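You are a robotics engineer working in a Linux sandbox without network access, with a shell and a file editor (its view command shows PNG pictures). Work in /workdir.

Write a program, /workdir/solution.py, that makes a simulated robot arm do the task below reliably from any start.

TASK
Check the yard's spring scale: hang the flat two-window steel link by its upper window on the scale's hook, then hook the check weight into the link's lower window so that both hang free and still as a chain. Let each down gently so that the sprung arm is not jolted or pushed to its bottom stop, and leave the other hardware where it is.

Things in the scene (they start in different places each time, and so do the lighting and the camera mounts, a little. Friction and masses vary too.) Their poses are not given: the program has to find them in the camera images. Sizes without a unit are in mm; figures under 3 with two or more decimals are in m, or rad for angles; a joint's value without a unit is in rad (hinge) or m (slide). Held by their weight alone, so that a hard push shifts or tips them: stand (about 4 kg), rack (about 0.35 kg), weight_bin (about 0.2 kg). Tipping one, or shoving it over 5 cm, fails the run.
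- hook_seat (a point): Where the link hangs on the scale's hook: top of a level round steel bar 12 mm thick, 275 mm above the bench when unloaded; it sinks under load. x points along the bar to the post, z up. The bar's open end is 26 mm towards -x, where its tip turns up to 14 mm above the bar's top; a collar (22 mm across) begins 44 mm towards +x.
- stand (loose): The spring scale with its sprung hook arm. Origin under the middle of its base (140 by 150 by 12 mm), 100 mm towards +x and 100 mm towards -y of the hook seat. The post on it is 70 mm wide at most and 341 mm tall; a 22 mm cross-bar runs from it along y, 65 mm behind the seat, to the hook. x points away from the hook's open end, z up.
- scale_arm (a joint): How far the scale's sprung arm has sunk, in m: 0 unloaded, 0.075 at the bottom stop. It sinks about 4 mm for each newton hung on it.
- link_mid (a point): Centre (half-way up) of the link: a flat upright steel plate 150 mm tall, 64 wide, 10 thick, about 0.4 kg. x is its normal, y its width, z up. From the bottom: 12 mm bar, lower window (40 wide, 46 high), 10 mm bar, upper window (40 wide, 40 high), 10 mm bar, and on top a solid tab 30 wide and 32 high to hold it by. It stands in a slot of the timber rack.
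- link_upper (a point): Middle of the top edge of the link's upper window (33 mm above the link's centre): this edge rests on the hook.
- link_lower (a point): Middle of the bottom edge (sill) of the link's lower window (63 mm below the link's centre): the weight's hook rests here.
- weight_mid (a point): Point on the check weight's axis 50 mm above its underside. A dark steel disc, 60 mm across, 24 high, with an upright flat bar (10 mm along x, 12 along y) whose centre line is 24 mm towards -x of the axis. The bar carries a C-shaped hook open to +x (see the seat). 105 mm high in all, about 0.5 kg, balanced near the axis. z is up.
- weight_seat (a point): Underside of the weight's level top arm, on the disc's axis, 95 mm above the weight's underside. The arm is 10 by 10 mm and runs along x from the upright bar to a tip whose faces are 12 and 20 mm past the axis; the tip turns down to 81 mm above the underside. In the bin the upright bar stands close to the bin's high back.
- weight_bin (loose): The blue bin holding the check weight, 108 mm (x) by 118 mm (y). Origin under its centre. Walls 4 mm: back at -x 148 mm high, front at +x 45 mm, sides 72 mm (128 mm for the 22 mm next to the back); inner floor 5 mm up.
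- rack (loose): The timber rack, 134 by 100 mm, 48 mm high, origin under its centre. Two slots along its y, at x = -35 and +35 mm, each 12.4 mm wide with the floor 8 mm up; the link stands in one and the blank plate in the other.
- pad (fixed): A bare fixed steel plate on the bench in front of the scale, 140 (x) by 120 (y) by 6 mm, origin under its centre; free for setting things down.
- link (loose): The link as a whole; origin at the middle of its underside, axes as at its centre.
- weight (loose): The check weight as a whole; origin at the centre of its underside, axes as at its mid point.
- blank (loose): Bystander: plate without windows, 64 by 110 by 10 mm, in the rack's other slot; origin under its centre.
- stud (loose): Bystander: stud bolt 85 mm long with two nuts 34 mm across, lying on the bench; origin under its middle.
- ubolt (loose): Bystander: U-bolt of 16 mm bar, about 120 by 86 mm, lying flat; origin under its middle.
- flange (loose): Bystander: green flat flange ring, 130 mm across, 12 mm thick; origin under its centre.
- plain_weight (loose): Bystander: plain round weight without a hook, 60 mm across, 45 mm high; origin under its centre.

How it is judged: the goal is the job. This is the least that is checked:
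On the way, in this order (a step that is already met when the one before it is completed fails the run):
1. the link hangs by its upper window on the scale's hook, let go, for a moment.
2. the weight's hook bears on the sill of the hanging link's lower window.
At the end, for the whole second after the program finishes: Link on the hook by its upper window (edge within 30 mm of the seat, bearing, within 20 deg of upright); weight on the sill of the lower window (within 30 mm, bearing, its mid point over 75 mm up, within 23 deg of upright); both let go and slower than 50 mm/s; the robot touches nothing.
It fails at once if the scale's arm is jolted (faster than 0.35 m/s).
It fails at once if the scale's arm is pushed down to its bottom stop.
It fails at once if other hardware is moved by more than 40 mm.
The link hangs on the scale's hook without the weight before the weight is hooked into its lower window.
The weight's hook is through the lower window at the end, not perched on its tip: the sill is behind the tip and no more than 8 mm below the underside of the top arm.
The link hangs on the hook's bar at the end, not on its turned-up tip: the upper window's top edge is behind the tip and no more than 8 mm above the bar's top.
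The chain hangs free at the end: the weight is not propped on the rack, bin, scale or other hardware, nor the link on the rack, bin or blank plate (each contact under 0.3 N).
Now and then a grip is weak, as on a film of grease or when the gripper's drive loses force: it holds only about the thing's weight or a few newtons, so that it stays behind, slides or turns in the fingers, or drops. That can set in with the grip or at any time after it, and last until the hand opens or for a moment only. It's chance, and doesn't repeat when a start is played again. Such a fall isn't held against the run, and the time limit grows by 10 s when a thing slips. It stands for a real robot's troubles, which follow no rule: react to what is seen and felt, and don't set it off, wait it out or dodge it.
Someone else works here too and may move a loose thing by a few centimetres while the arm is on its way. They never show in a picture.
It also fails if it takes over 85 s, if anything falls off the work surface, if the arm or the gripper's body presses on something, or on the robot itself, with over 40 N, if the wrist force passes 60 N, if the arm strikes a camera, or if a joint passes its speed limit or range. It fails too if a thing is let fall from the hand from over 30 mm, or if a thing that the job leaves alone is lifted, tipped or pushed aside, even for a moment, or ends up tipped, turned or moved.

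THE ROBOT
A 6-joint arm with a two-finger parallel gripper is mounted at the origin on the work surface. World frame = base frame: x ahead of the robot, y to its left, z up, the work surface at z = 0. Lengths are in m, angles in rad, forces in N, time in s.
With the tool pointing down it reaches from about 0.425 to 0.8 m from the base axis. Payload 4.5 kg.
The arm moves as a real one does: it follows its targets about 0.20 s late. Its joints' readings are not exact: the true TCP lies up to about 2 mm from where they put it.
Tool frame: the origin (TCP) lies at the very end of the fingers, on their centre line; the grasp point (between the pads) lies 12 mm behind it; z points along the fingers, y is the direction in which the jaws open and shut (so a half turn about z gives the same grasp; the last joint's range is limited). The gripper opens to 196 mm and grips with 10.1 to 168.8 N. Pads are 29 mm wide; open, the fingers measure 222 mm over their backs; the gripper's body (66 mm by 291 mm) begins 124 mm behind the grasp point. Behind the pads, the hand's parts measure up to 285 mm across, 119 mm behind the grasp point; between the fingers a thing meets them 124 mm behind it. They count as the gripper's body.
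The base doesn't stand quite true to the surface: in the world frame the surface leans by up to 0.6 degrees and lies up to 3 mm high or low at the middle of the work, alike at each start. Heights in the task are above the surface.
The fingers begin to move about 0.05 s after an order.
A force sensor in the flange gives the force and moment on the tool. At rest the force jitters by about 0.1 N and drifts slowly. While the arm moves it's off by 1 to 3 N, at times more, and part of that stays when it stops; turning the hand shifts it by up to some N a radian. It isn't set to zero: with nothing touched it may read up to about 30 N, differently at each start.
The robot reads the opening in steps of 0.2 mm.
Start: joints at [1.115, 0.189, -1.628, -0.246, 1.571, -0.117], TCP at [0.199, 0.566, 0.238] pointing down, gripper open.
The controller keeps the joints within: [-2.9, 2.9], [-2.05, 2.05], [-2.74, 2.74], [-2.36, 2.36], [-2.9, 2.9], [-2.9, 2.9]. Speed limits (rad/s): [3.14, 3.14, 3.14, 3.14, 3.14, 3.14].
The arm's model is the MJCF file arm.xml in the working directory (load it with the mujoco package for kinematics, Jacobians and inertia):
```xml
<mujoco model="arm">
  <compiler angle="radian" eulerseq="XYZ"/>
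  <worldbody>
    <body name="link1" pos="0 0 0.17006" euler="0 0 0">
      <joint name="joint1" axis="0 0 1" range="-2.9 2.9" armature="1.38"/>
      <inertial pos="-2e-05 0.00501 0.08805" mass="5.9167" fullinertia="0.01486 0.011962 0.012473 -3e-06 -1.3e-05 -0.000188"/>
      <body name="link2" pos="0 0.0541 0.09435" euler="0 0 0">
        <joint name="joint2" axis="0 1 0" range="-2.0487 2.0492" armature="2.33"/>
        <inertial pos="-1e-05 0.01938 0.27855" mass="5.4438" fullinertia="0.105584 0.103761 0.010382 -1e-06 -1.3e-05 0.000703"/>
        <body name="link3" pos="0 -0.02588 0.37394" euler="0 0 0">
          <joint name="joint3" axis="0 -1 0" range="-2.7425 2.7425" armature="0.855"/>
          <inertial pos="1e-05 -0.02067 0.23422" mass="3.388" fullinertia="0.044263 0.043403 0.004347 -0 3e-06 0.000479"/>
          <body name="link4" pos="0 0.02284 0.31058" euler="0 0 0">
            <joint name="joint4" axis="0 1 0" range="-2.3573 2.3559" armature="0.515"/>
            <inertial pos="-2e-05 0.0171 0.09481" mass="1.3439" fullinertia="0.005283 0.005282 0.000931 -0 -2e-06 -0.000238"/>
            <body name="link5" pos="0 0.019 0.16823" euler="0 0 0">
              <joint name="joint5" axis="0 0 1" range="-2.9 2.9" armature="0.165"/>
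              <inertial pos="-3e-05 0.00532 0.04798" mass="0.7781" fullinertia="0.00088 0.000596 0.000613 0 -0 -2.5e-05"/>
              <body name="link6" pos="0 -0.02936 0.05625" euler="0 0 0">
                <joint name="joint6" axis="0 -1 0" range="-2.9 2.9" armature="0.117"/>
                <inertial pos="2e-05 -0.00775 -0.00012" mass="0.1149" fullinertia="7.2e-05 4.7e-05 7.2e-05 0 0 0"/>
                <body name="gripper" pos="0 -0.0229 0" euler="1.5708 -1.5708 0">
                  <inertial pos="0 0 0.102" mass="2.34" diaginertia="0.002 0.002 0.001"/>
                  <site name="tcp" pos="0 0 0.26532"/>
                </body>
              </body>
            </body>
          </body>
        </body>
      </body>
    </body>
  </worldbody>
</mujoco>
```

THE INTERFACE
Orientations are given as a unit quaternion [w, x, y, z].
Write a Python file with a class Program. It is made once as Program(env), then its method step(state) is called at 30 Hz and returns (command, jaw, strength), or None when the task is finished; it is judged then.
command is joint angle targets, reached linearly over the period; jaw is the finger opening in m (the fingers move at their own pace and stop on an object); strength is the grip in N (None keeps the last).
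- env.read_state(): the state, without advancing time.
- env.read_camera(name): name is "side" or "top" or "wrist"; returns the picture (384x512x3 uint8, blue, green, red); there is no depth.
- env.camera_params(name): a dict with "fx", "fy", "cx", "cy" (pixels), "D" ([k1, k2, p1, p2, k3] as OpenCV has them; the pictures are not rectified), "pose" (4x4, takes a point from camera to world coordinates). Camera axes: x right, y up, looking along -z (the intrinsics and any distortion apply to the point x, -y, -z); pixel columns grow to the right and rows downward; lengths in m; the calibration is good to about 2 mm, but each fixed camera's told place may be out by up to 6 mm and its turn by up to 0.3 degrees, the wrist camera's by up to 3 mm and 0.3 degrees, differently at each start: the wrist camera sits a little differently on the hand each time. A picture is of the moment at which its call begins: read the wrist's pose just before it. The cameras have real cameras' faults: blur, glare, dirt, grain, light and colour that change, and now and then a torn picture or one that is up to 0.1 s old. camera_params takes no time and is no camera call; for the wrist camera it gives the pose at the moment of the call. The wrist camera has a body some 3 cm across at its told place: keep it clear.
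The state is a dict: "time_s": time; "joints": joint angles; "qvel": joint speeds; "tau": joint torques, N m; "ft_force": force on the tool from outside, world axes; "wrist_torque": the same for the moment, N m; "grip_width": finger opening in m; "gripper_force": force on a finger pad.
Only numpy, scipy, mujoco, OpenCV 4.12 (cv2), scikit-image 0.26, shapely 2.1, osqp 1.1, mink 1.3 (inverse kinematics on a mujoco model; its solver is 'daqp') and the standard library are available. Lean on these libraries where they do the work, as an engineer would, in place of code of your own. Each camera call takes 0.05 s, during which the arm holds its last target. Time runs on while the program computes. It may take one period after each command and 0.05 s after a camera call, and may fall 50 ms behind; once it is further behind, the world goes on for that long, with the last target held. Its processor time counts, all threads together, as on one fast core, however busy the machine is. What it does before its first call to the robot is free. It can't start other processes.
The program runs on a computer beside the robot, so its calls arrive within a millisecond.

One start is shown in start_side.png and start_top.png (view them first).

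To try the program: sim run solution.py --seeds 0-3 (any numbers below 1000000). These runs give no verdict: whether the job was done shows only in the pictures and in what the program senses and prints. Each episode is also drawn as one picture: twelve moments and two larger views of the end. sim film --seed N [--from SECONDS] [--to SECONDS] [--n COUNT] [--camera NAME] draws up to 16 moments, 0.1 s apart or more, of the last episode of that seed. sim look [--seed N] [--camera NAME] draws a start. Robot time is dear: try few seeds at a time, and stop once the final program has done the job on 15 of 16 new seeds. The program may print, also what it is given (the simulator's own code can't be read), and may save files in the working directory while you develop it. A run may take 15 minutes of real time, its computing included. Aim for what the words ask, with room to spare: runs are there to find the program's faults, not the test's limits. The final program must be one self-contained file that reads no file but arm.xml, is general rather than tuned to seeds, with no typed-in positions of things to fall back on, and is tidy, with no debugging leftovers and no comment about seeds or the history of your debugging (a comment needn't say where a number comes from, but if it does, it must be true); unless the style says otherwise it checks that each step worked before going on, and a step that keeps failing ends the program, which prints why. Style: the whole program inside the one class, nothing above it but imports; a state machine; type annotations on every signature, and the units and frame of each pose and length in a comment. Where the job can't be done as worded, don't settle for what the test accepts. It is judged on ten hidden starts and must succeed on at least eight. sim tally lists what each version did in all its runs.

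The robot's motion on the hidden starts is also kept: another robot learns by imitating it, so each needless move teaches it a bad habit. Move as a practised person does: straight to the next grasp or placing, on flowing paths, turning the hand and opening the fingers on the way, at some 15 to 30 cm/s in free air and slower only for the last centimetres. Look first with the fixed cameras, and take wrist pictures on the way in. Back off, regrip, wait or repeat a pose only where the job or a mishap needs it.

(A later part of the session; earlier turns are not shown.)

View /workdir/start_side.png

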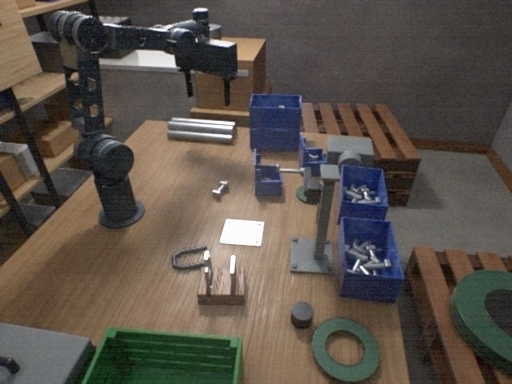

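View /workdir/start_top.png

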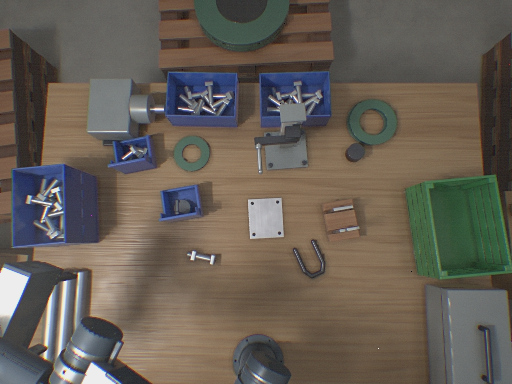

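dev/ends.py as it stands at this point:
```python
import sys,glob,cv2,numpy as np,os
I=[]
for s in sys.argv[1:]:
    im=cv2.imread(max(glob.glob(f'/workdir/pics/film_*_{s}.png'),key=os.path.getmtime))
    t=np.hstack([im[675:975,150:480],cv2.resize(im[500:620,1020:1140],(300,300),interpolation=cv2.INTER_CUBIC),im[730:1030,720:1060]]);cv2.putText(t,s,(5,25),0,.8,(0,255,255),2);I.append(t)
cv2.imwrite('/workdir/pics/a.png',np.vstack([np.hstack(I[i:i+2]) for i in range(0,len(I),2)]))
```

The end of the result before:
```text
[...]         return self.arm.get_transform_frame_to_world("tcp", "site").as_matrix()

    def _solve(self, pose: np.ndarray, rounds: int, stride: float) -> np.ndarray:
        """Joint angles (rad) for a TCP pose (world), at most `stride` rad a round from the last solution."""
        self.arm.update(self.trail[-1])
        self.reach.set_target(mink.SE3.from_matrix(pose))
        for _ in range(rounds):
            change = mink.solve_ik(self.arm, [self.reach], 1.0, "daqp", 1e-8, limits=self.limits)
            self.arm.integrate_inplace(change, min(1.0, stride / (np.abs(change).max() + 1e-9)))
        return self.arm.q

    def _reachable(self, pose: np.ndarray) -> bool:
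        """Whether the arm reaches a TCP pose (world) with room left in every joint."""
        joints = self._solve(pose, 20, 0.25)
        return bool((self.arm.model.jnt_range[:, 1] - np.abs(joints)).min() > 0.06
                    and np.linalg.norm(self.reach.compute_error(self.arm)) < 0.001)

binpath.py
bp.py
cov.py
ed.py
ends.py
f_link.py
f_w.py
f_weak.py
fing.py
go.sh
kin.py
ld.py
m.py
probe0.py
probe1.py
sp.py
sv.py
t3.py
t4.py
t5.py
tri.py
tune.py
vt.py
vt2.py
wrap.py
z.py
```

```bash
cd /workdir; cat dev/ld.py dev/bp.py | head -90; ls; ls logs 2>/dev/null | head -80; sed -n '/def _make_shapes/,/def _shape/p;/def _hand_boxes/,/def _frame/p' solution.py; sim tally | tail -30
```

```text
import pickle,sys
sys.path[:0]=['/workdir','/workdir/dev']
import numpy as np,cv2
from kin import fk
from solution import Program,Rotation,SimpleNamespace
np.set_printoptions(precision=1,suppress=True,linewidth=200)
def load(tag):
    L,P,T=[],[],[];f=open(f'/workdir/data/run_{tag}.pkl','rb')
    while True:
        try:a,b,c=pickle.load(f)
        except EOFError:return L,P,T
        L+=a;P+=b;T+=c
p=Program(None)
def view(d):
    p.mount_fix=d['fix'];p.pose=dict(d['pose']);p.in_hand=d['in_hand'];p.grasp=d['grasp'] and SimpleNamespace(**d['grasp']);p.sensed=d['st'];p.pivot=d.get('pivot');p.job=d.get('job')
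    return p._view(d['cam'],d['im'],d['p'],d['hand'],d['mask'])
def f(T): return f"{T[:3,3]*1000} {Rotation.from_matrix(T[:3,:3]).as_euler('xyz',degrees=True)}"
def draw(img,v,name,pose,k=1,col=(0,0,255)):
    for u in p._outline(v,name,pose).pixels: cv2.circle(img,tuple(((u+.5)*k-.5).round().astype(int).tolist()),int(k>1.6),col,-1)
if __name__=='__main__':
    L,P,T=load(sys.argv[1]);m=sys.argv[2]
    if m=='log':print('\n'.join(T))
    if m=='tr':
        for st,c,n in L:
            if float(sys.argv[3])<=st['time_s']<=float(sys.argv[4]) and c:print('%.2f'%st['time_s'],n,fk(c[0])[:3,3]*1000,fk(st['joints'])[:3,3]*1000,st['ft_force'],st['wrist_torque']*100,'%.1f %.1f'%(st['grip_width']*1000,st['gripper_force']))
    if m=='pics':
        I=[]
        for i in (map(int,sys.argv[3:]) if sys.argv[3:] else range(3,len(P))):
            d=P[i];v=view(d);im=d['im'].copy()
            if d['grasp']:draw(im,v,'link' if d['grasp']['width']>.02 else 'weight',d['hand']@P[min(i+1,len(P)-1)]['in_hand'],col=(0,200,0))
            for n,X in P[min(i+1,len(P)-1)]['pose'].items():
                if n in d['pose'] and not np.array_equal(X,d['pose'][n]):draw(im,v,n,X)
            im=im[:290] if d['cam']=='wrist' else im[60:350]
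            cv2.putText(im,f"#{i} {d['state']} {d['st']['time_s']:.1f}",(5,283),0,.55,(0,255,255),1);I.append(im)
        while len(I)%4:I.append(I[0]*0)
        cv2.imwrite('/workdir/pics/a.png',np.vstack([np.hstack(I[i:i+4]) for i in range(0,len(I),4)]))
import pickle,numpy as np
def bp(p,u,v,z):
    d=p['pose'][:3,:3]@np.array([(u-p['cx'])/p['fx'],-(v-p['cy'])/p['fy'],-1]);o=p['pose'][:3,3];return (o+d*(z-o[2])/d[2]).round(3)
for k,pts in {0:[(225,259,.006),(245,140,.275),(95,207,.15),(376,255,.03)],1:[(235,268,.006),(217,178,.275),(420,271,.15),(65,265,.03)],3:[(246,252,.006),(262,168,.275)]}.items():
    p=pickle.load(open(f'data/p0_{k}.pkl','rb'))['top_p']
    print(k,[bp(p,130+u/2,80+v/2,z) for u,v,z in pts])
arm.xml
data
dev
pics
solution.py
src
start_side.png
start_top.png
    def _make_shapes(cls) -> dict[str, SimpleNamespace]:
        """Edge models, each in mm in its thing's own frame ("scale" and "hook": the unloaded hook seat)."""
        link = [(-5, 5, -32, -20, 0, 118), (-5, 5, 20, 32, 0, 118), (-5, 5, -20, 20, 0, 12),
                (-5, 5, -20, 20, 58, 68), (-5, 5, -20, 20, 108, 118), (-5, 5, -15, 15, 118, 150)]
        rack = [(-67, -41.2, -50, 50, 8, 48), (-28.8, 28.8, -50, 50, 8, 48), (41.2, 67, -50, 50, 8, 48),
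                (-67, 67, -50, 50, 0, 8)]
        plates = [(-40, -30, -32, 32, 8, 122), (30, 40, -32, 32, 8, 122)]
        arm = [(54, 76, -116, 11, -17, 5), (62, 97, -121, -79, -30, 20)]
        stand = [(30, 170, -175, -25, -275, -263), (100, 140, -122, -78, -263, 54), (94, 146, -135, -65, 54, 66)]
        hook = [(-26, 0, -6, 44, 0, -6, 6), (44, 0, -6, 54, 0, -6, 11)]
        walls = [(-58, -51, -59, 59, 0, 148), (48, 55, -59, 59, 0, 45), (-51, 48, -55, 55, 0, 5),
                 (-51, 52, 55, 61, 0, 72), (-51, 52, -61, -55, 0, 72),
                 (-51, -32, 55, 61, 72, 128), (-51, -32, -61, -55, 72, 128)]
        weight = [(-29, -19, -6, 6, 24, 105), (-19, 20, -5, 5, 95, 105), (12, 20, -5, 5, 81, 95)]
        return {"link": cls._shape(2.5, link),
                "blank": cls._shape(2.5, [(-5, 5, -32, 32, 0, 110)]),
                "tab": cls._shape(2.5, link[-1:]),
                "rack": cls._shape(6, rack),
                "full_rack": cls._shape(6, rack + plates),
                "hook": cls._shape(3, arm, hook, [(-26, 0, 8, 6, 1)]),
                "scale": cls._shape(8, arm + stand, hook),
                "base": cls._shape(3, stand[:1], rings=[(44, -39, -257, 8, 1), (44, -161, -257, 8, 1)]),
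                "bin": cls._shape(7, walls),
                "weight": cls._shape(2.5, weight, [(0, 0, 0, 0, 0, 24, 30)], [(0, 0, 24, 30, 1), (0, 0, 0, 30, -1)]),
                "pad": cls._shape(6, [(-70, 70, -60, 60, 0, 6)])}

    @staticmethod
    def _shape(pitch: float, boxes: Sequence = (), rods: Sequence = (), rings: Sequence = ()) -> SimpleNamespace:
    def _hand_boxes(opening: float) -> np.ndarray:
        """Bounds (box, axis, low/high) of the gripper's body and fingers, tool frame, m. opening: m."""
        inner, outer = opening / 2 - 0.002, opening / 2 + 0.016
        return np.array([[(-0.033, 0.033), (-0.146, 0.146), (-0.235, -0.131)],
                         [(-0.017, 0.017), (inner, outer), (-0.131, 0.002)],
                         [(-0.017, 0.017), (-outer, -inner), (-0.131, 0.002)]])

    # ------------------------------------------------------------------ geometry

    @staticmethod
    def _frame(x: float = 0, y: float = 0, z: float = 0, roll: float = 0, pitch: float = 0,
versions 1-12: 23 runs
version 13, dev/t_4.py: 1 runs, on seeds 4; peak wrist force 6 N, highest fall 0 mm, largest shift of a thing to be left alone 0 mm
version 14, dev/t_8.py: 1 runs, on seeds 8; peak wrist force 7 N, highest fall 0 mm, largest shift of a thing to be left alone 0 mm
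version 15, dev/t_10a.py: 1 runs, on seeds 10; peak wrist force 6 N, highest fall 12 mm, largest shift of a thing to be left alone 0 mm
version 16, dev/t_10a.py: 1 runs, on seeds 10; peak wrist force 8 N, highest fall 1 mm, largest shift of a thing to be left alone 0 mm
version 17, dev/t_11a.py: 1 runs, on seeds 11; peak wrist force 9 N, highest fall 1 mm, largest shift of a thing to be left alone 0 mm
version 18, dev/t_0w.py: 1 runs, on seeds 0; peak wrist force 7 N, highest fall 5 mm, largest shift of a thing to be left alone 53 mm
version 19, dev/t_6k.py: 1 runs, on seeds 6; peak wrist force 9 N, highest fall 0 mm, largest shift of a thing to be left alone 1 mm
version 20, dev/t_20.py: 1 runs, on seeds 20; peak wrist force 7 N, highest fall 0 mm, largest shift of a thing to be left alone 0 mm
version 21, dev/t_21.py: 1 runs, on seeds 21; peak wrist force 8 N, highest fall 0 mm, largest shift of a thing to be left alone 0 mm
version 22, dev/t_22.py: 1 runs, on seeds 22; peak wrist force 8 N, highest fall 0 mm, largest shift of a thing to be left alone 0 mm
version 23, solution.py: 16 runs, on seeds 100-115; peak wrist force 9 N, highest fall 0 mm, largest shift of a thing to be left alone 4 mm
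version 24, solution.py as it stands: 1 runs, on seeds 114; peak wrist force 7 N, highest fall 0 mm, largest shift of a thing to be left alone 0 mm
```

```bash
cd /workdir; ls data | tr '\n' ' '; cd dev; cat > lay.py <<'E'
from ld import *
import glob,re
S={}
for fn in sorted(glob.glob('/workdir/data/run_*.pkl')):
    t=re.search(r'run_(.*)\.pkl',fn)[1]
    try:L,P,T=load(t)
    except Exception as e:continue
    if len(P)<5 or 'hook' not in P[4].get('pose',{}):continue
    q=P[4]['pose'];S[t]=q
    print(t,*[f"{n} {q[n][:2,3]*1000} {np.degrees(p._yaw(q[n])):.0f}" for n in('hook','bin','pad')])
pickle.dump(S,open('/workdir/data/lay.pkl','wb'))
E
cd ..; python dev/lay.py
```

```text
p0_0.pkl p0_1.pkl p0_10.pkl p0_11.pkl p0_2.pkl p0_3.pkl p0_4.pkl p0_5.pkl p0_6.pkl p0_7.pkl p0_8.pkl p0_9.pkl p1.pkl run_0.pkl run_0w.pkl run_1.pkl run_10a.pkl run_11a.pkl run_2.pkl run_20.pkl run_21.pkl run_22.pkl run_3.pkl run_4.pkl run_5.pkl run_6.pkl run_6k.pkl run_7.pkl run_8.pkl run_9.pkl 0 hook [652.3  -7.8] -13 bin [ 509.8 -256. ] -13 pad [491.5  33.3] 4
0w hook [652.3  -7.8] -13 bin [ 509.8 -256. ] -13 pad [491.5  33.3] 4
1 hook [596.   27.8] 14 bin [494.  296.3] -1 pad [478.3   0.7] -1
10a hook [641.1   4.6] -12 bin [514.6 280.5] 17 pad [476.1  24.4] 5
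11a hook [626.3  16.1] -13 bin [513.6 262.8] 12 pad [472.   31.4] -6
2 hook [638.4  -5.4] -12 bin [ 494.2 -268.6] 5 pad [490.4  19.9] -7
20 hook [611.5 -10.2] 0 bin [ 520.5 -280.1] 12 pad [483.2 -38.6] 9
21 hook [609.7  32.7] 7 bin [ 548.5 -282.1] -13 pad [497.3 -33.3] 5
22 hook [604.4 -44.5] 5 bin [503.7 263.3] 12 pad [481.4  38.6] 6
3 hook [601.8 -36.2] 2 bin [ 523.9 -300. ] 17 pad [476.4  -8. ] -6
4 hook [611.2  57.7] -5 bin [ 523.1 -285.2] 18 pad [484.2 -34.8] 0
5 hook [643.9  42. ] -6 bin [ 474.5 -250.2] 13 pad [475.9  -8.3] -8
6 hook [629.3 -11.2] -5 bin [ 520.1 -295.7] 12 pad [494.3   9.2] -3
6k hook [629.3 -11.2] -5 bin [ 520.1 -295.7] 12 pad [494.3   9.2] -3
7 hook [640.1  50.8] -6 bin [494.5 270.4] 6 pad [483.4  28.8] 6
8 hook [602.8  34.8] 7 bin [ 479.4 -279.7] -4 pad [492.9 -11.2] -2
9 hook [628.6 -33.2] 7 bin [ 478.4 -275. ] 11 pad [494.1  37.2] 7
```

```bash
cd /workdir; cat > dev/handpath.py <<'E'
from ld import *
p.job='weight';p.trail.extend([np.array([0,.3,-1.5,-.2,1.57,0])]*11)
def parts(hand):
    boxes=np.vstack([p._hand_boxes(.012),[[(0.03, 0.095), (-0.02, 0.02), (-0.27, -0.228)],[(-0.045, 0.045), (-0.045, 0.045), (-0.38, -0.235)]]])
    o=[]
    for n,s in(('hook','scale'),('link','link')):
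        pts=p._apply(np.linalg.inv(hand)@p.pose[n],p.shapes[s].points)[:,None]
        d=np.linalg.norm(pts-np.clip(pts,boxes[...,0],boxes[...,1]),axis=2);i,j=np.unravel_index(d.argmin(),d.shape)
        o.append((d.min()*1000,s,int(j),(p.shapes[s].points[i]*1000).round().tolist()))
    return min(o)
for mode in sys.argv[1:]:
  rng=np.random.default_rng(0);R=[]
  for k in range(300):
    g=rng.choice([-1,1]);B=p._frame(rng.uniform(.47,.55),g*rng.uniform(.25,.3),0,yaw=rng.uniform(-.33,.33));W=B@p._frame(rng.uniform(-.017,-.012),rng.uniform(-.018,.018),.005,yaw=rng.uniform(-.2,.2))
    H=p._frame(rng.uniform(.59,.66),rng.uniform(-.06,.06),.275,yaw=rng.uniform(-.26,.26))
    p.pose=dict(bin=B,weight=W,hook=H,pad=p._frame(rng.uniform(.47,.5),rng.uniform(-.04,.04),yaw=rng.uniform(-.15,.15)),link=H@p._frame(0,0,-.124))
    p.in_hand=np.linalg.inv(p._gripping(p.ARM))@W
    U=p._raised(W,.095)
    if mode=='old':U[:2,3]=(U[:2,3]+2*B[:2,3])/3;U=U@p._frame(.01)
    else:U[:2,3]=p._apply(B,np.array([.028,0,0]))[:2]
    try:D=p._pad_hand()
    except Exception as e:print('no pad',f(H),f(p.pose['pad']));continue
    a,o=p._carrying(U),p._raised(D,.09);l=np.linalg.norm((o-a)[:3,3])
    way=[p._carrying(p._raised(W,.015)),a,p._between(a,o,1-.06/l),p._raised(D,.05),D]
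    R.append(min((*parts(p._between(a,b,t)),i,round(t,2)) for i,(a,b) in enumerate(zip(way,way[1:])) for t in np.linspace(0,1,15))+(f(H),f(W),f(D)))
  print(mode,np.percentile([r[0] for r in R],[0,1,5,50]))
  for r in sorted(R)[:7]:print(r)
E
python dev/handpath.py old new
```

```text
old [ 9.9 15.8 21.7 52. ]
(np.float64(9.855411010387677), 'scale', 0, [-22.0, 0.0, -6.0], 3, np.float64(0.14), '[592.2  51.5 275. ] [  0.    0.  -13.6]', '[505.9 298.6   5. ] [  0.    0.  -19.1]', '[534.5  -7.3  90. ] [180.   -9.7 -13.6]')
(np.float64(15.721582400947092), 'scale', 0, [-22.0, 0.0, -6.0], 3, np.float64(0.14), '[591.1  55.9 275. ] [  0.    0.  -14.5]', '[ 465.6 -259.5    5. ] [  0.    0.  -11.7]', '[524.5  -9.5  90. ] [180.   -9.7 -14.5]')
(np.float64(15.730787579118797), 'link', 0, [-5.0, -14.0, 150.0], 1, np.float64(0.36), '[603.2 -26.3 275. ] [0.  0.  6.9]', '[ 523.5 -254.1    5. ] [  0.    0.  -23.5]', '[519.7   8.3  90. ] [180.   -9.7   6.9]')
(np.float64(15.805438581908145), 'scale', 0, [-22.0, 0.0, -6.0], 3, np.float64(0.14), '[594.6  56.  275. ] [  0.    0.  -10.3]', '[ 475.3 -309.5    5. ] [ 0.   0.  11.6]', '[535.2  -1.   90. ] [180.   -9.7 -10.3]')
(np.float64(16.013159152536566), 'link', 0, [-5.0, -6.0, 150.0], 1, np.float64(0.36), '[595.9 -31.5 275. ] [  0.    0.  -10.5]', '[ 510.6 -256.9    5. ] [  0.    0.  -14.5]', '[515.9  36.5  90. ] [180.   -9.7 -10.5]')
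(np.float64(18.162040510650026), 'link', 0, [-5.0, 9.0, 150.0], 1, np.float64(0.71), '[591.8 -37.8 275. ] [ 0.   0.  -7.7]', '[514.6 256.4   5. ] [ 0.   0.  25.7]', '[530.9   0.8  90. ] [180.   -9.7  -7.7]')
(np.float64(18.580395925635916), 'link', 0, [-5.0, 14.0, 150.0], 1, np.float64(0.5), '[610.7  27.  275. ] [0.  0.  5.6]', '[502.5 267.5   5. ] [ 0.   0.  22.5]', '[536.6  20.8  90. ] [180.   -9.7   5.6]')
new [ 9.9 12.8 16.9 46.5]
(np.float64(9.855411010387677), 'scale', 0, [-22.0, 0.0, -6.0], 3, np.float64(0.14), '[592.2  51.5 275. ] [  0.    0.  -13.6]', '[505.9 298.6   5. ] [  0.    0.  -19.1]', '[534.5  -7.3  90. ] [180.   -9.7 -13.6]')
(np.float64(10.3540651523341), 'link', 2, [-5.0, -32.0, 31.0], 1, np.float64(0.71), '[595.9 -31.5 275. ] [  0.    0.  -10.5]', '[ 510.6 -256.9    5. ] [  0.    0.  -14.5]', '[515.9  36.5  90. ] [180.   -9.7 -10.5]')
(np.float64(11.671707624533749), 'link', 2, [-5.0, -32.0, 31.0], 1, np.float64(0.86), '[594.9 -21.7 275. ] [ 0.   0.  -3.6]', '[ 507.1 -243.2    5. ] [  0.    0.  -10.3]', '[536.   10.4  90. ] [180.   -9.7  -3.6]')
(np.float64(12.767642525059825), 'link', 0, [-5.0, -9.0, 150.0], 1, np.float64(0.36), '[603.2 -26.3 275. ] [0.  0.  6.9]', '[ 523.5 -254.1    5. ] [  0.    0.  -23.5]', '[519.7   8.3  90. ] [180.   -9.7   6.9]')
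(np.float64(12.810779584521288), 'link', 2, [-5.0, -32.0, 31.0], 1, np.float64(0.86), '[594.8 -26.3 275. ] [  0.    0.  -10.2]', '[ 510.1 -289.3    5. ] [ 0.   0.  16.3]', '[530.4  -0.9  90. ] [180.   -9.7 -10.2]')
(np.float64(14.444053805805398), 'link', 1, [-5.0, 32.0, 31.0], 1, np.float64(0.93), '[595.9   9.8 275. ] [0. 0. 7.]', '[530.7 277.8   5. ] [ 0.   0.  -0.6]', '[532.6   4.4  90. ] [180.   -9.7   7. ]')
(np.float64(15.042706215333297), 'link', 0, [-5.0, 14.0, 150.0], 1, np.float64(0.5), '[610.7  27.  275. ] [0.  0.  5.6]', '[502.5 267.5   5. ] [ 0.   0.  22.5]', '[536.6  20.8  90. ] [180.   -9.7   5.6]')
```

```bash
cd /workdir; sim run solution.py --seeds 200-203; sim run solution.py --seeds 204-207; sim tally | tail -1; python dev/ends.py 200 201 202 203 204 205 206 207
```

```text
seed 200: ran (22.65 s, 0.58 s of it while the program computed)
  peaks (forces smoothed over 0.04 s; joint_speed as a share of its limit): {'wrist_N': 7.33, 'joint_speed': 0.31}
  printed:
    The link and the weight hang still on the scale.
seed 201: ran (23.87 s, 0.57 s of it while the program computed)
  peaks (forces smoothed over 0.04 s; joint_speed as a share of its limit): {'wrist_N': 8.19, 'joint_speed': 0.31}
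  printed:
    The link and the weight hang still on the scale.
seed 202: ran (23.46 s, 0.56 s of it while the program computed)
  peaks (forces smoothed over 0.04 s; joint_speed as a share of its limit): {'wrist_N': 6.83, 'joint_speed': 0.3}
  printed:
    fetch_weight: the grip is weak.
    The link and the weight hang still on the scale.
seed 203: ran (24.61 s, 0.54 s of it while the program computed)
  peaks (forces smoothed over 0.04 s; joint_speed as a share of its limit): {'wrist_N': 8.48, 'joint_speed': 0.31}
  printed:
    The link and the weight hang still on the scale.
seed 200 drawn, picture: /workdir/pics/film_54_200.png
seed 201 drawn, picture: /workdir/pics/film_54_201.png
seed 202 drawn, picture: /workdir/pics/film_54_202.png
seed 203 drawn, picture: /workdir/pics/film_54_203.png
4 run
seed 204: ran (29.06 s, 0.57 s of it while the program computed)
  peaks (forces smoothed over 0.04 s; joint_speed as a share of its limit): {'wrist_N': 7.34, 'joint_speed': 0.32}
  printed:
    hook_weight: the weight is not firm in the fingers.
    The link and the weight hang still on the scale.
seed 205: ran (34.63 s, 1.28 s of it while the program computed)
  peaks (forces smoothed over 0.04 s; joint_speed as a share of its limit): {'wrist_N': 7.45, 'joint_speed': 0.53}; upsets: ['stand was moved 21 mm at 14.4 s']
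  printed:
    hook_weight: the scale has been shifted.
    The link and the weight hang still on the scale.
seed 206: ran (24.28 s, 0.62 s of it while the program computed)
  peaks (forces smoothed over 0.04 s; joint_speed as a share of its limit): {'wrist_N': 8.65, 'joint_speed': 0.31}
  printed:
    The link and the weight hang still on the scale.
seed 207: ran (35.86 s, 1.02 s of it while the program computed)
  peaks (forces smoothed over 0.04 s; joint_speed as a share of its limit): {'wrist_N': 7.64, 'joint_speed': 0.52}; upsets: ['stand was moved 16 mm at 15.5 s']
  printed:
    hook_weight: the scale has been shifted.
    The link and the weight hang still on the scale.
seed 204 drawn, picture: /workdir/pics/film_58_204.png
seed 205 drawn, picture: /workdir/pics/film_58_205.png
seed 206 drawn, picture: /workdir/pics/film_58_206.png
seed 207 drawn, picture: /workdir/pics/film_58_207.png
4 run
version 24, solution.py as it stands: 9 runs, on seeds 114,200-207; peak wrist force 9 N, highest fall 1 mm, largest shift of a thing to be left alone 0 mm
```

View /workdir/pics/a.png

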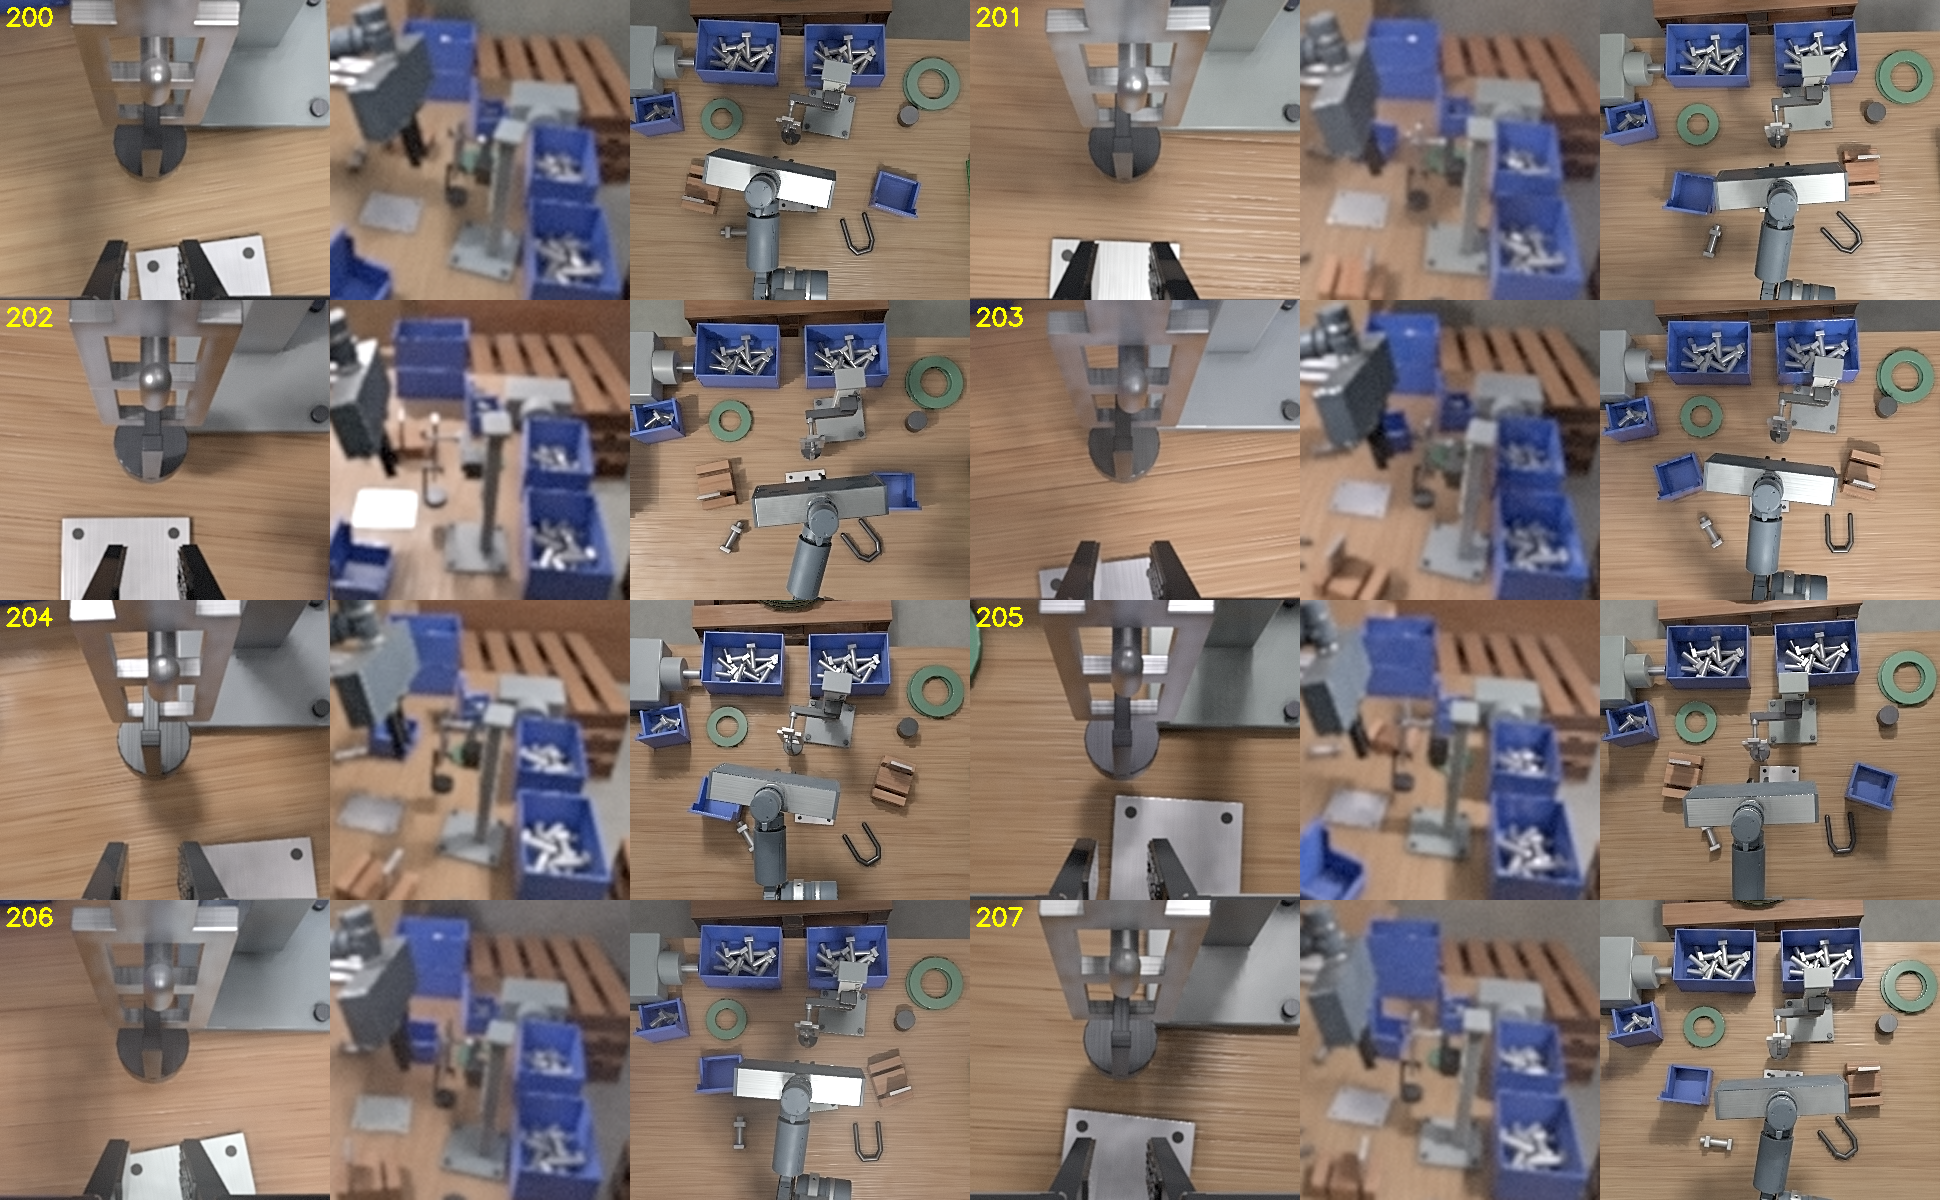

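```bash
cd /workdir; sim run solution.py --seeds 208-211; sim run solution.py --seeds 212-215; sim tally | tail -1; python dev/ends.py 208 209 210 211 212 213 214 215
```

```text
seed 208: ran (29.01 s, 0.82 s of it while the program computed)
  peaks (forces smoothed over 0.04 s; joint_speed as a share of its limit): {'wrist_N': 7.63, 'joint_speed': 0.54}
  printed:
    hook_weight: the weight slipped out of the fingers.
    The link and the weight hang still on the scale.
seed 209: ran (23.04 s, 0.68 s of it while the program computed)
  peaks (forces smoothed over 0.04 s; joint_speed as a share of its limit): {'wrist_N': 7.46, 'joint_speed': 0.31}
  printed:
    The link and the weight hang still on the scale.
seed 210: ran (37.53 s, 1.26 s of it while the program computed)
  peaks (forces smoothed over 0.04 s; joint_speed as a share of its limit): {'wrist_N': 10.9, 'joint_speed': 0.49}; upsets: ['stand was moved 23 mm at 19.2 s']
  printed:
    hook_weight: the hand met something.
    The link and the weight hang still on the scale.
seed 211: ran (24.17 s, 0.64 s of it while the program computed)
  peaks (forces smoothed over 0.04 s; joint_speed as a share of its limit): {'wrist_N': 7.65, 'joint_speed': 0.31}
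  printed:
    The link and the weight hang still on the scale.
seed 208 drawn, picture: /workdir/pics/film_62_208.png
seed 209 drawn, picture: /workdir/pics/film_62_209.png
seed 210 drawn, picture: /workdir/pics/film_62_210.png
seed 211 drawn, picture: /workdir/pics/film_62_211.png
4 run
seed 212: ran (22.34 s, 0.54 s of it while the program computed)
  peaks (forces smoothed over 0.04 s; joint_speed as a share of its limit): {'wrist_N': 8.13, 'joint_speed': 0.29}
  printed:
    The link and the weight hang still on the scale.
seed 213: ran (24.35 s, 0.58 s of it while the program computed)
  peaks (forces smoothed over 0.04 s; joint_speed as a share of its limit): {'wrist_N': 7.18, 'joint_speed': 0.31}
  printed:
    The link and the weight hang still on the scale.
seed 214: ran (38.53 s, 1.48 s of it while the program computed)
  peaks (forces smoothed over 0.04 s; joint_speed as a share of its limit): {'wrist_N': 12.49, 'joint_speed': 0.46}; upsets: ['stand was moved 24 mm at 15.7 s']
  printed:
    set_down: the hand met something.
    set_down: the hand met something.
    The link and the weight hang still on the scale.
seed 215: ran (32.52 s, 1.41 s of it while the program computed)
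  peaks (forces smoothed over 0.04 s; joint_speed as a share of its limit): {'wrist_N': 8.74, 'joint_speed': 0.53}; upsets: ['stand was moved 25 mm at 11.6 s']
  printed:
    The link and the weight hang still on the scale.
seed 212 drawn, picture: /workdir/pics/film_66_212.png
seed 213 drawn, picture: /workdir/pics/film_66_213.png
seed 214 drawn, picture: /workdir/pics/film_66_214.png
seed 215 drawn, picture: /workdir/pics/film_66_215.png
4 run
version 24, solution.py as it stands: 17 runs, on seeds 114,200-215; peak wrist force 12 N, highest fall 1 mm, largest shift of a thing to be left alone 1 mm
```

View /workdir/pics/a.png

```bash
cd /workdir; sim film --seed 214 --from 14.5 --to 25 --n 16 --camera wrist; sim film --seed 210 --from 18.5 --to 26 --n 16 --camera wrist
```

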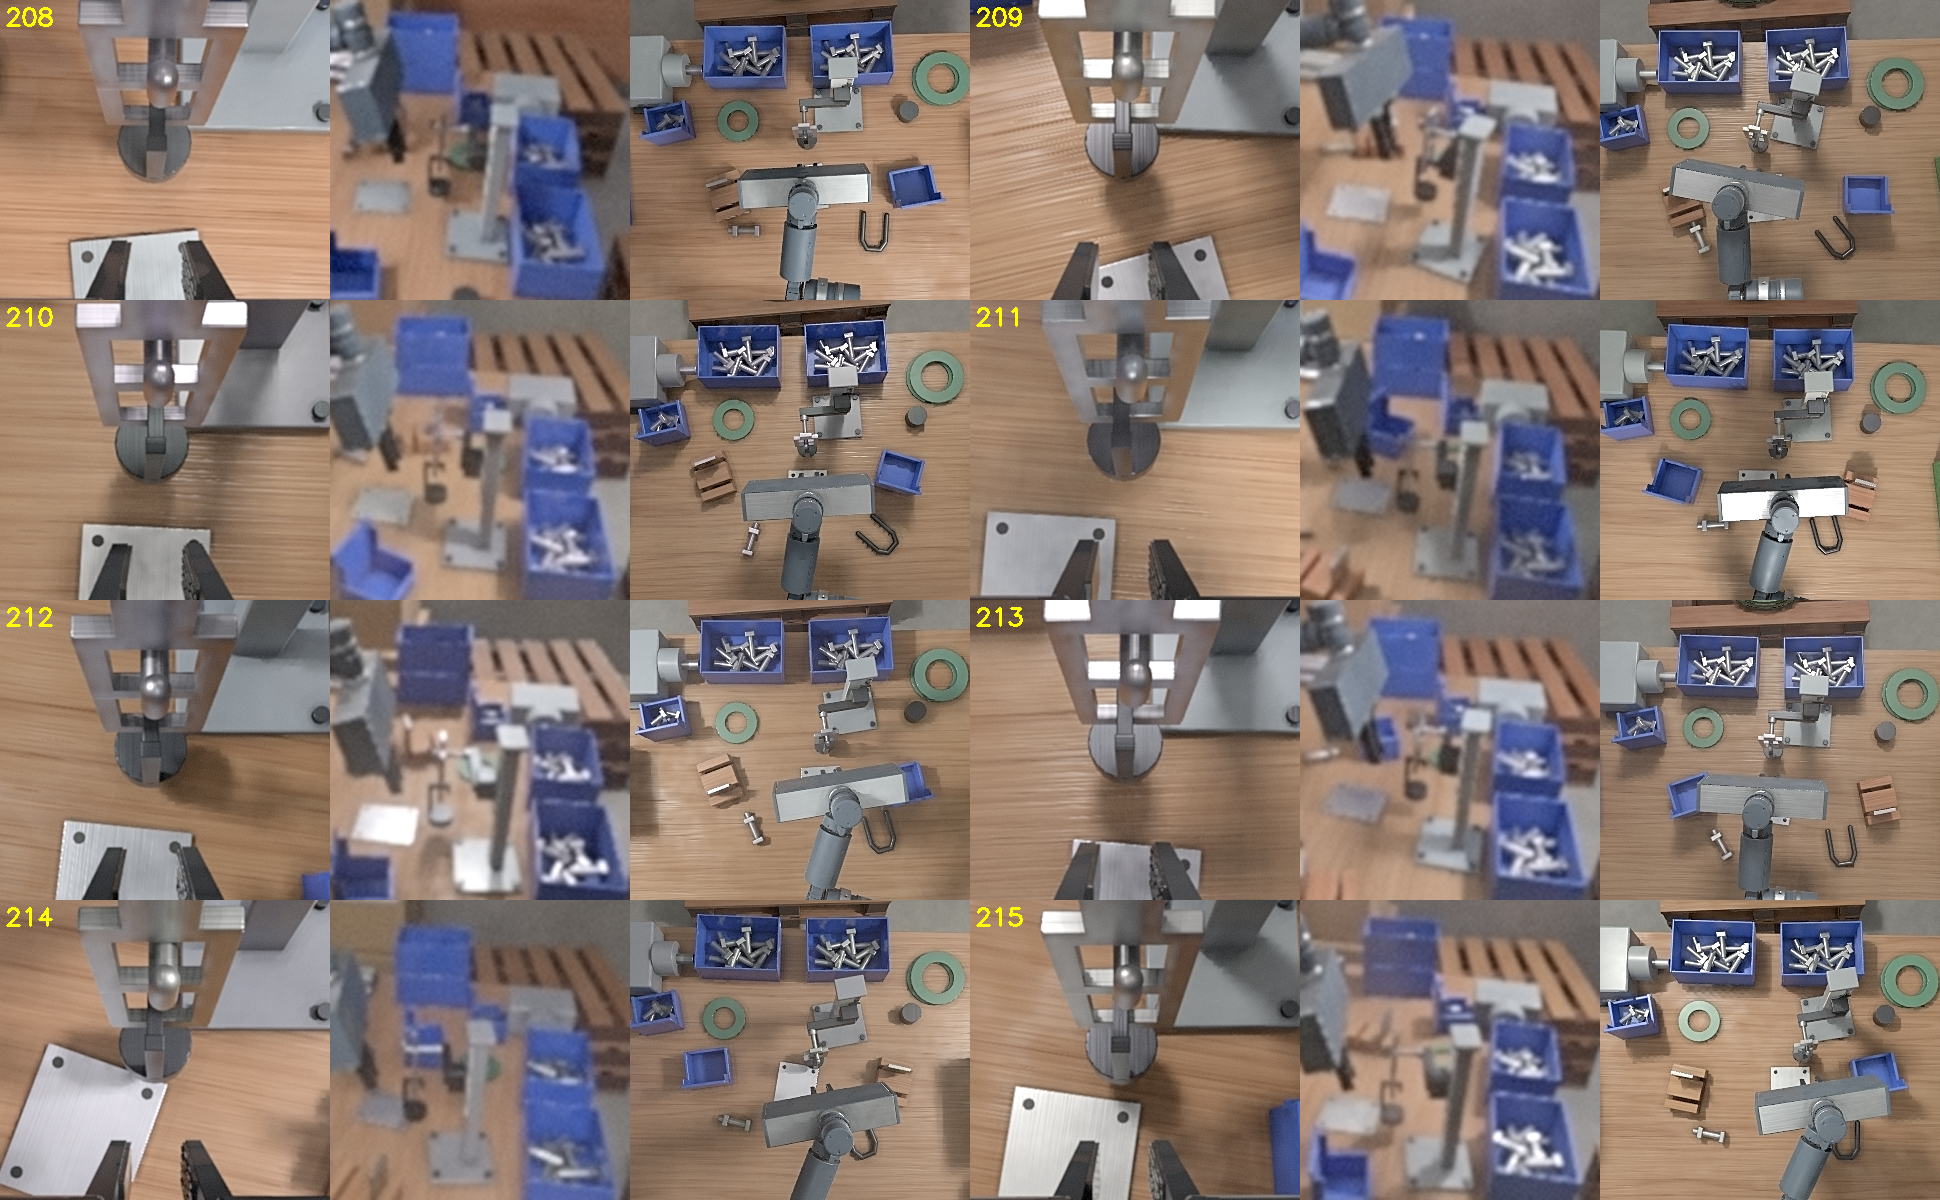

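```text
picture: /workdir/pics/part_18_214.png
picture: /workdir/pics/part_19_210.png
```

View /workdir/pics/part_18_214.png

View /workdir/pics/part_19_210.png

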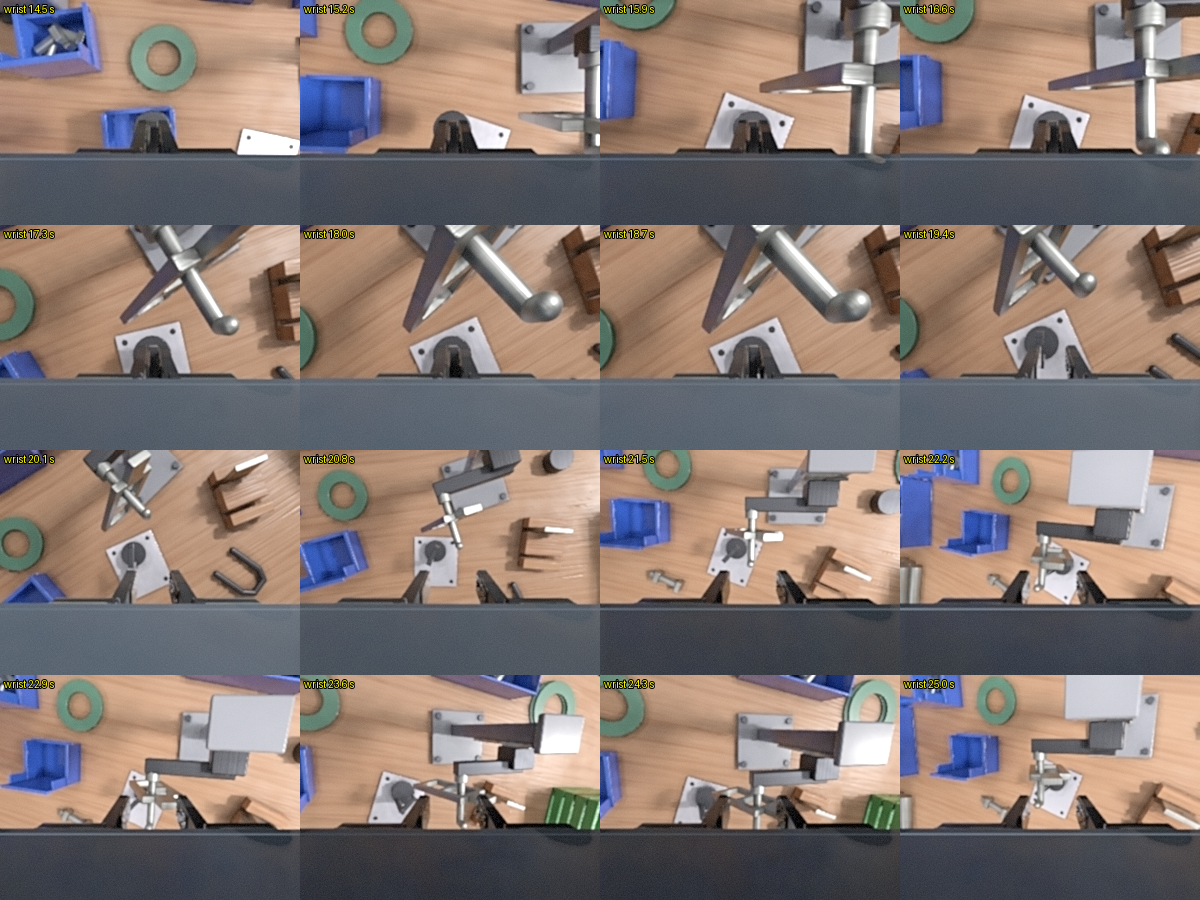

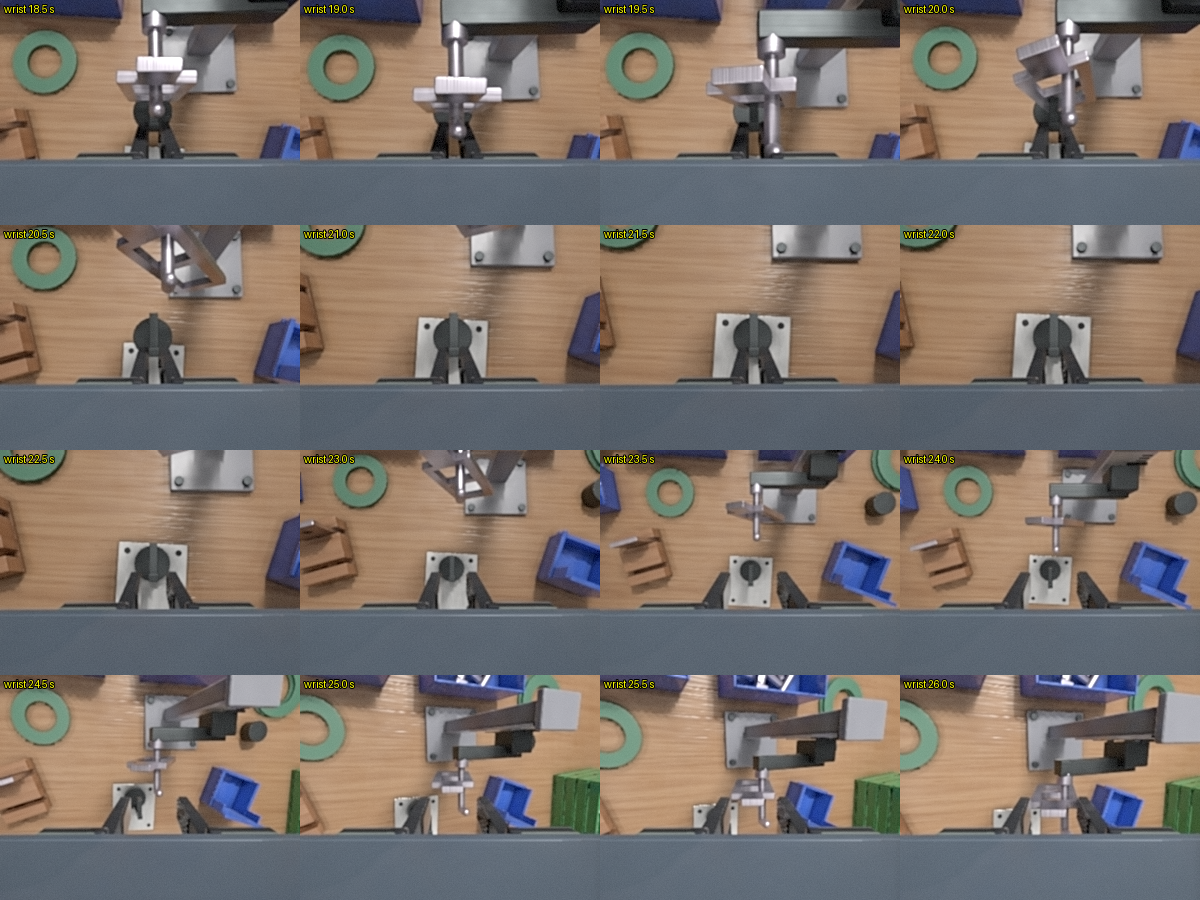

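```bash
cd /workdir; md5sum solution.py; wc -l solution.py; awk 'length>120' solution.py | wc -l; grep -niE "seed|debug|todo|open\(|imwrite|pickle" solution.py; python - <<'E'
import ast
t=ast.parse(open('solution.py').read());print({type(n).__name__ for n in t.body})
print([f.name for f in ast.walk(t) if isinstance(f,ast.FunctionDef) and (f.returns is None or any(a.annotation is None and a.arg not in('self','cls') for a in f.args.args))])
E
```

```text
05baa91cb9d7c0d5397e5f8a9a0c9435  solution.py
1102 solution.py
0
{'ImportFrom', 'ClassDef', 'Import'}
[]
```

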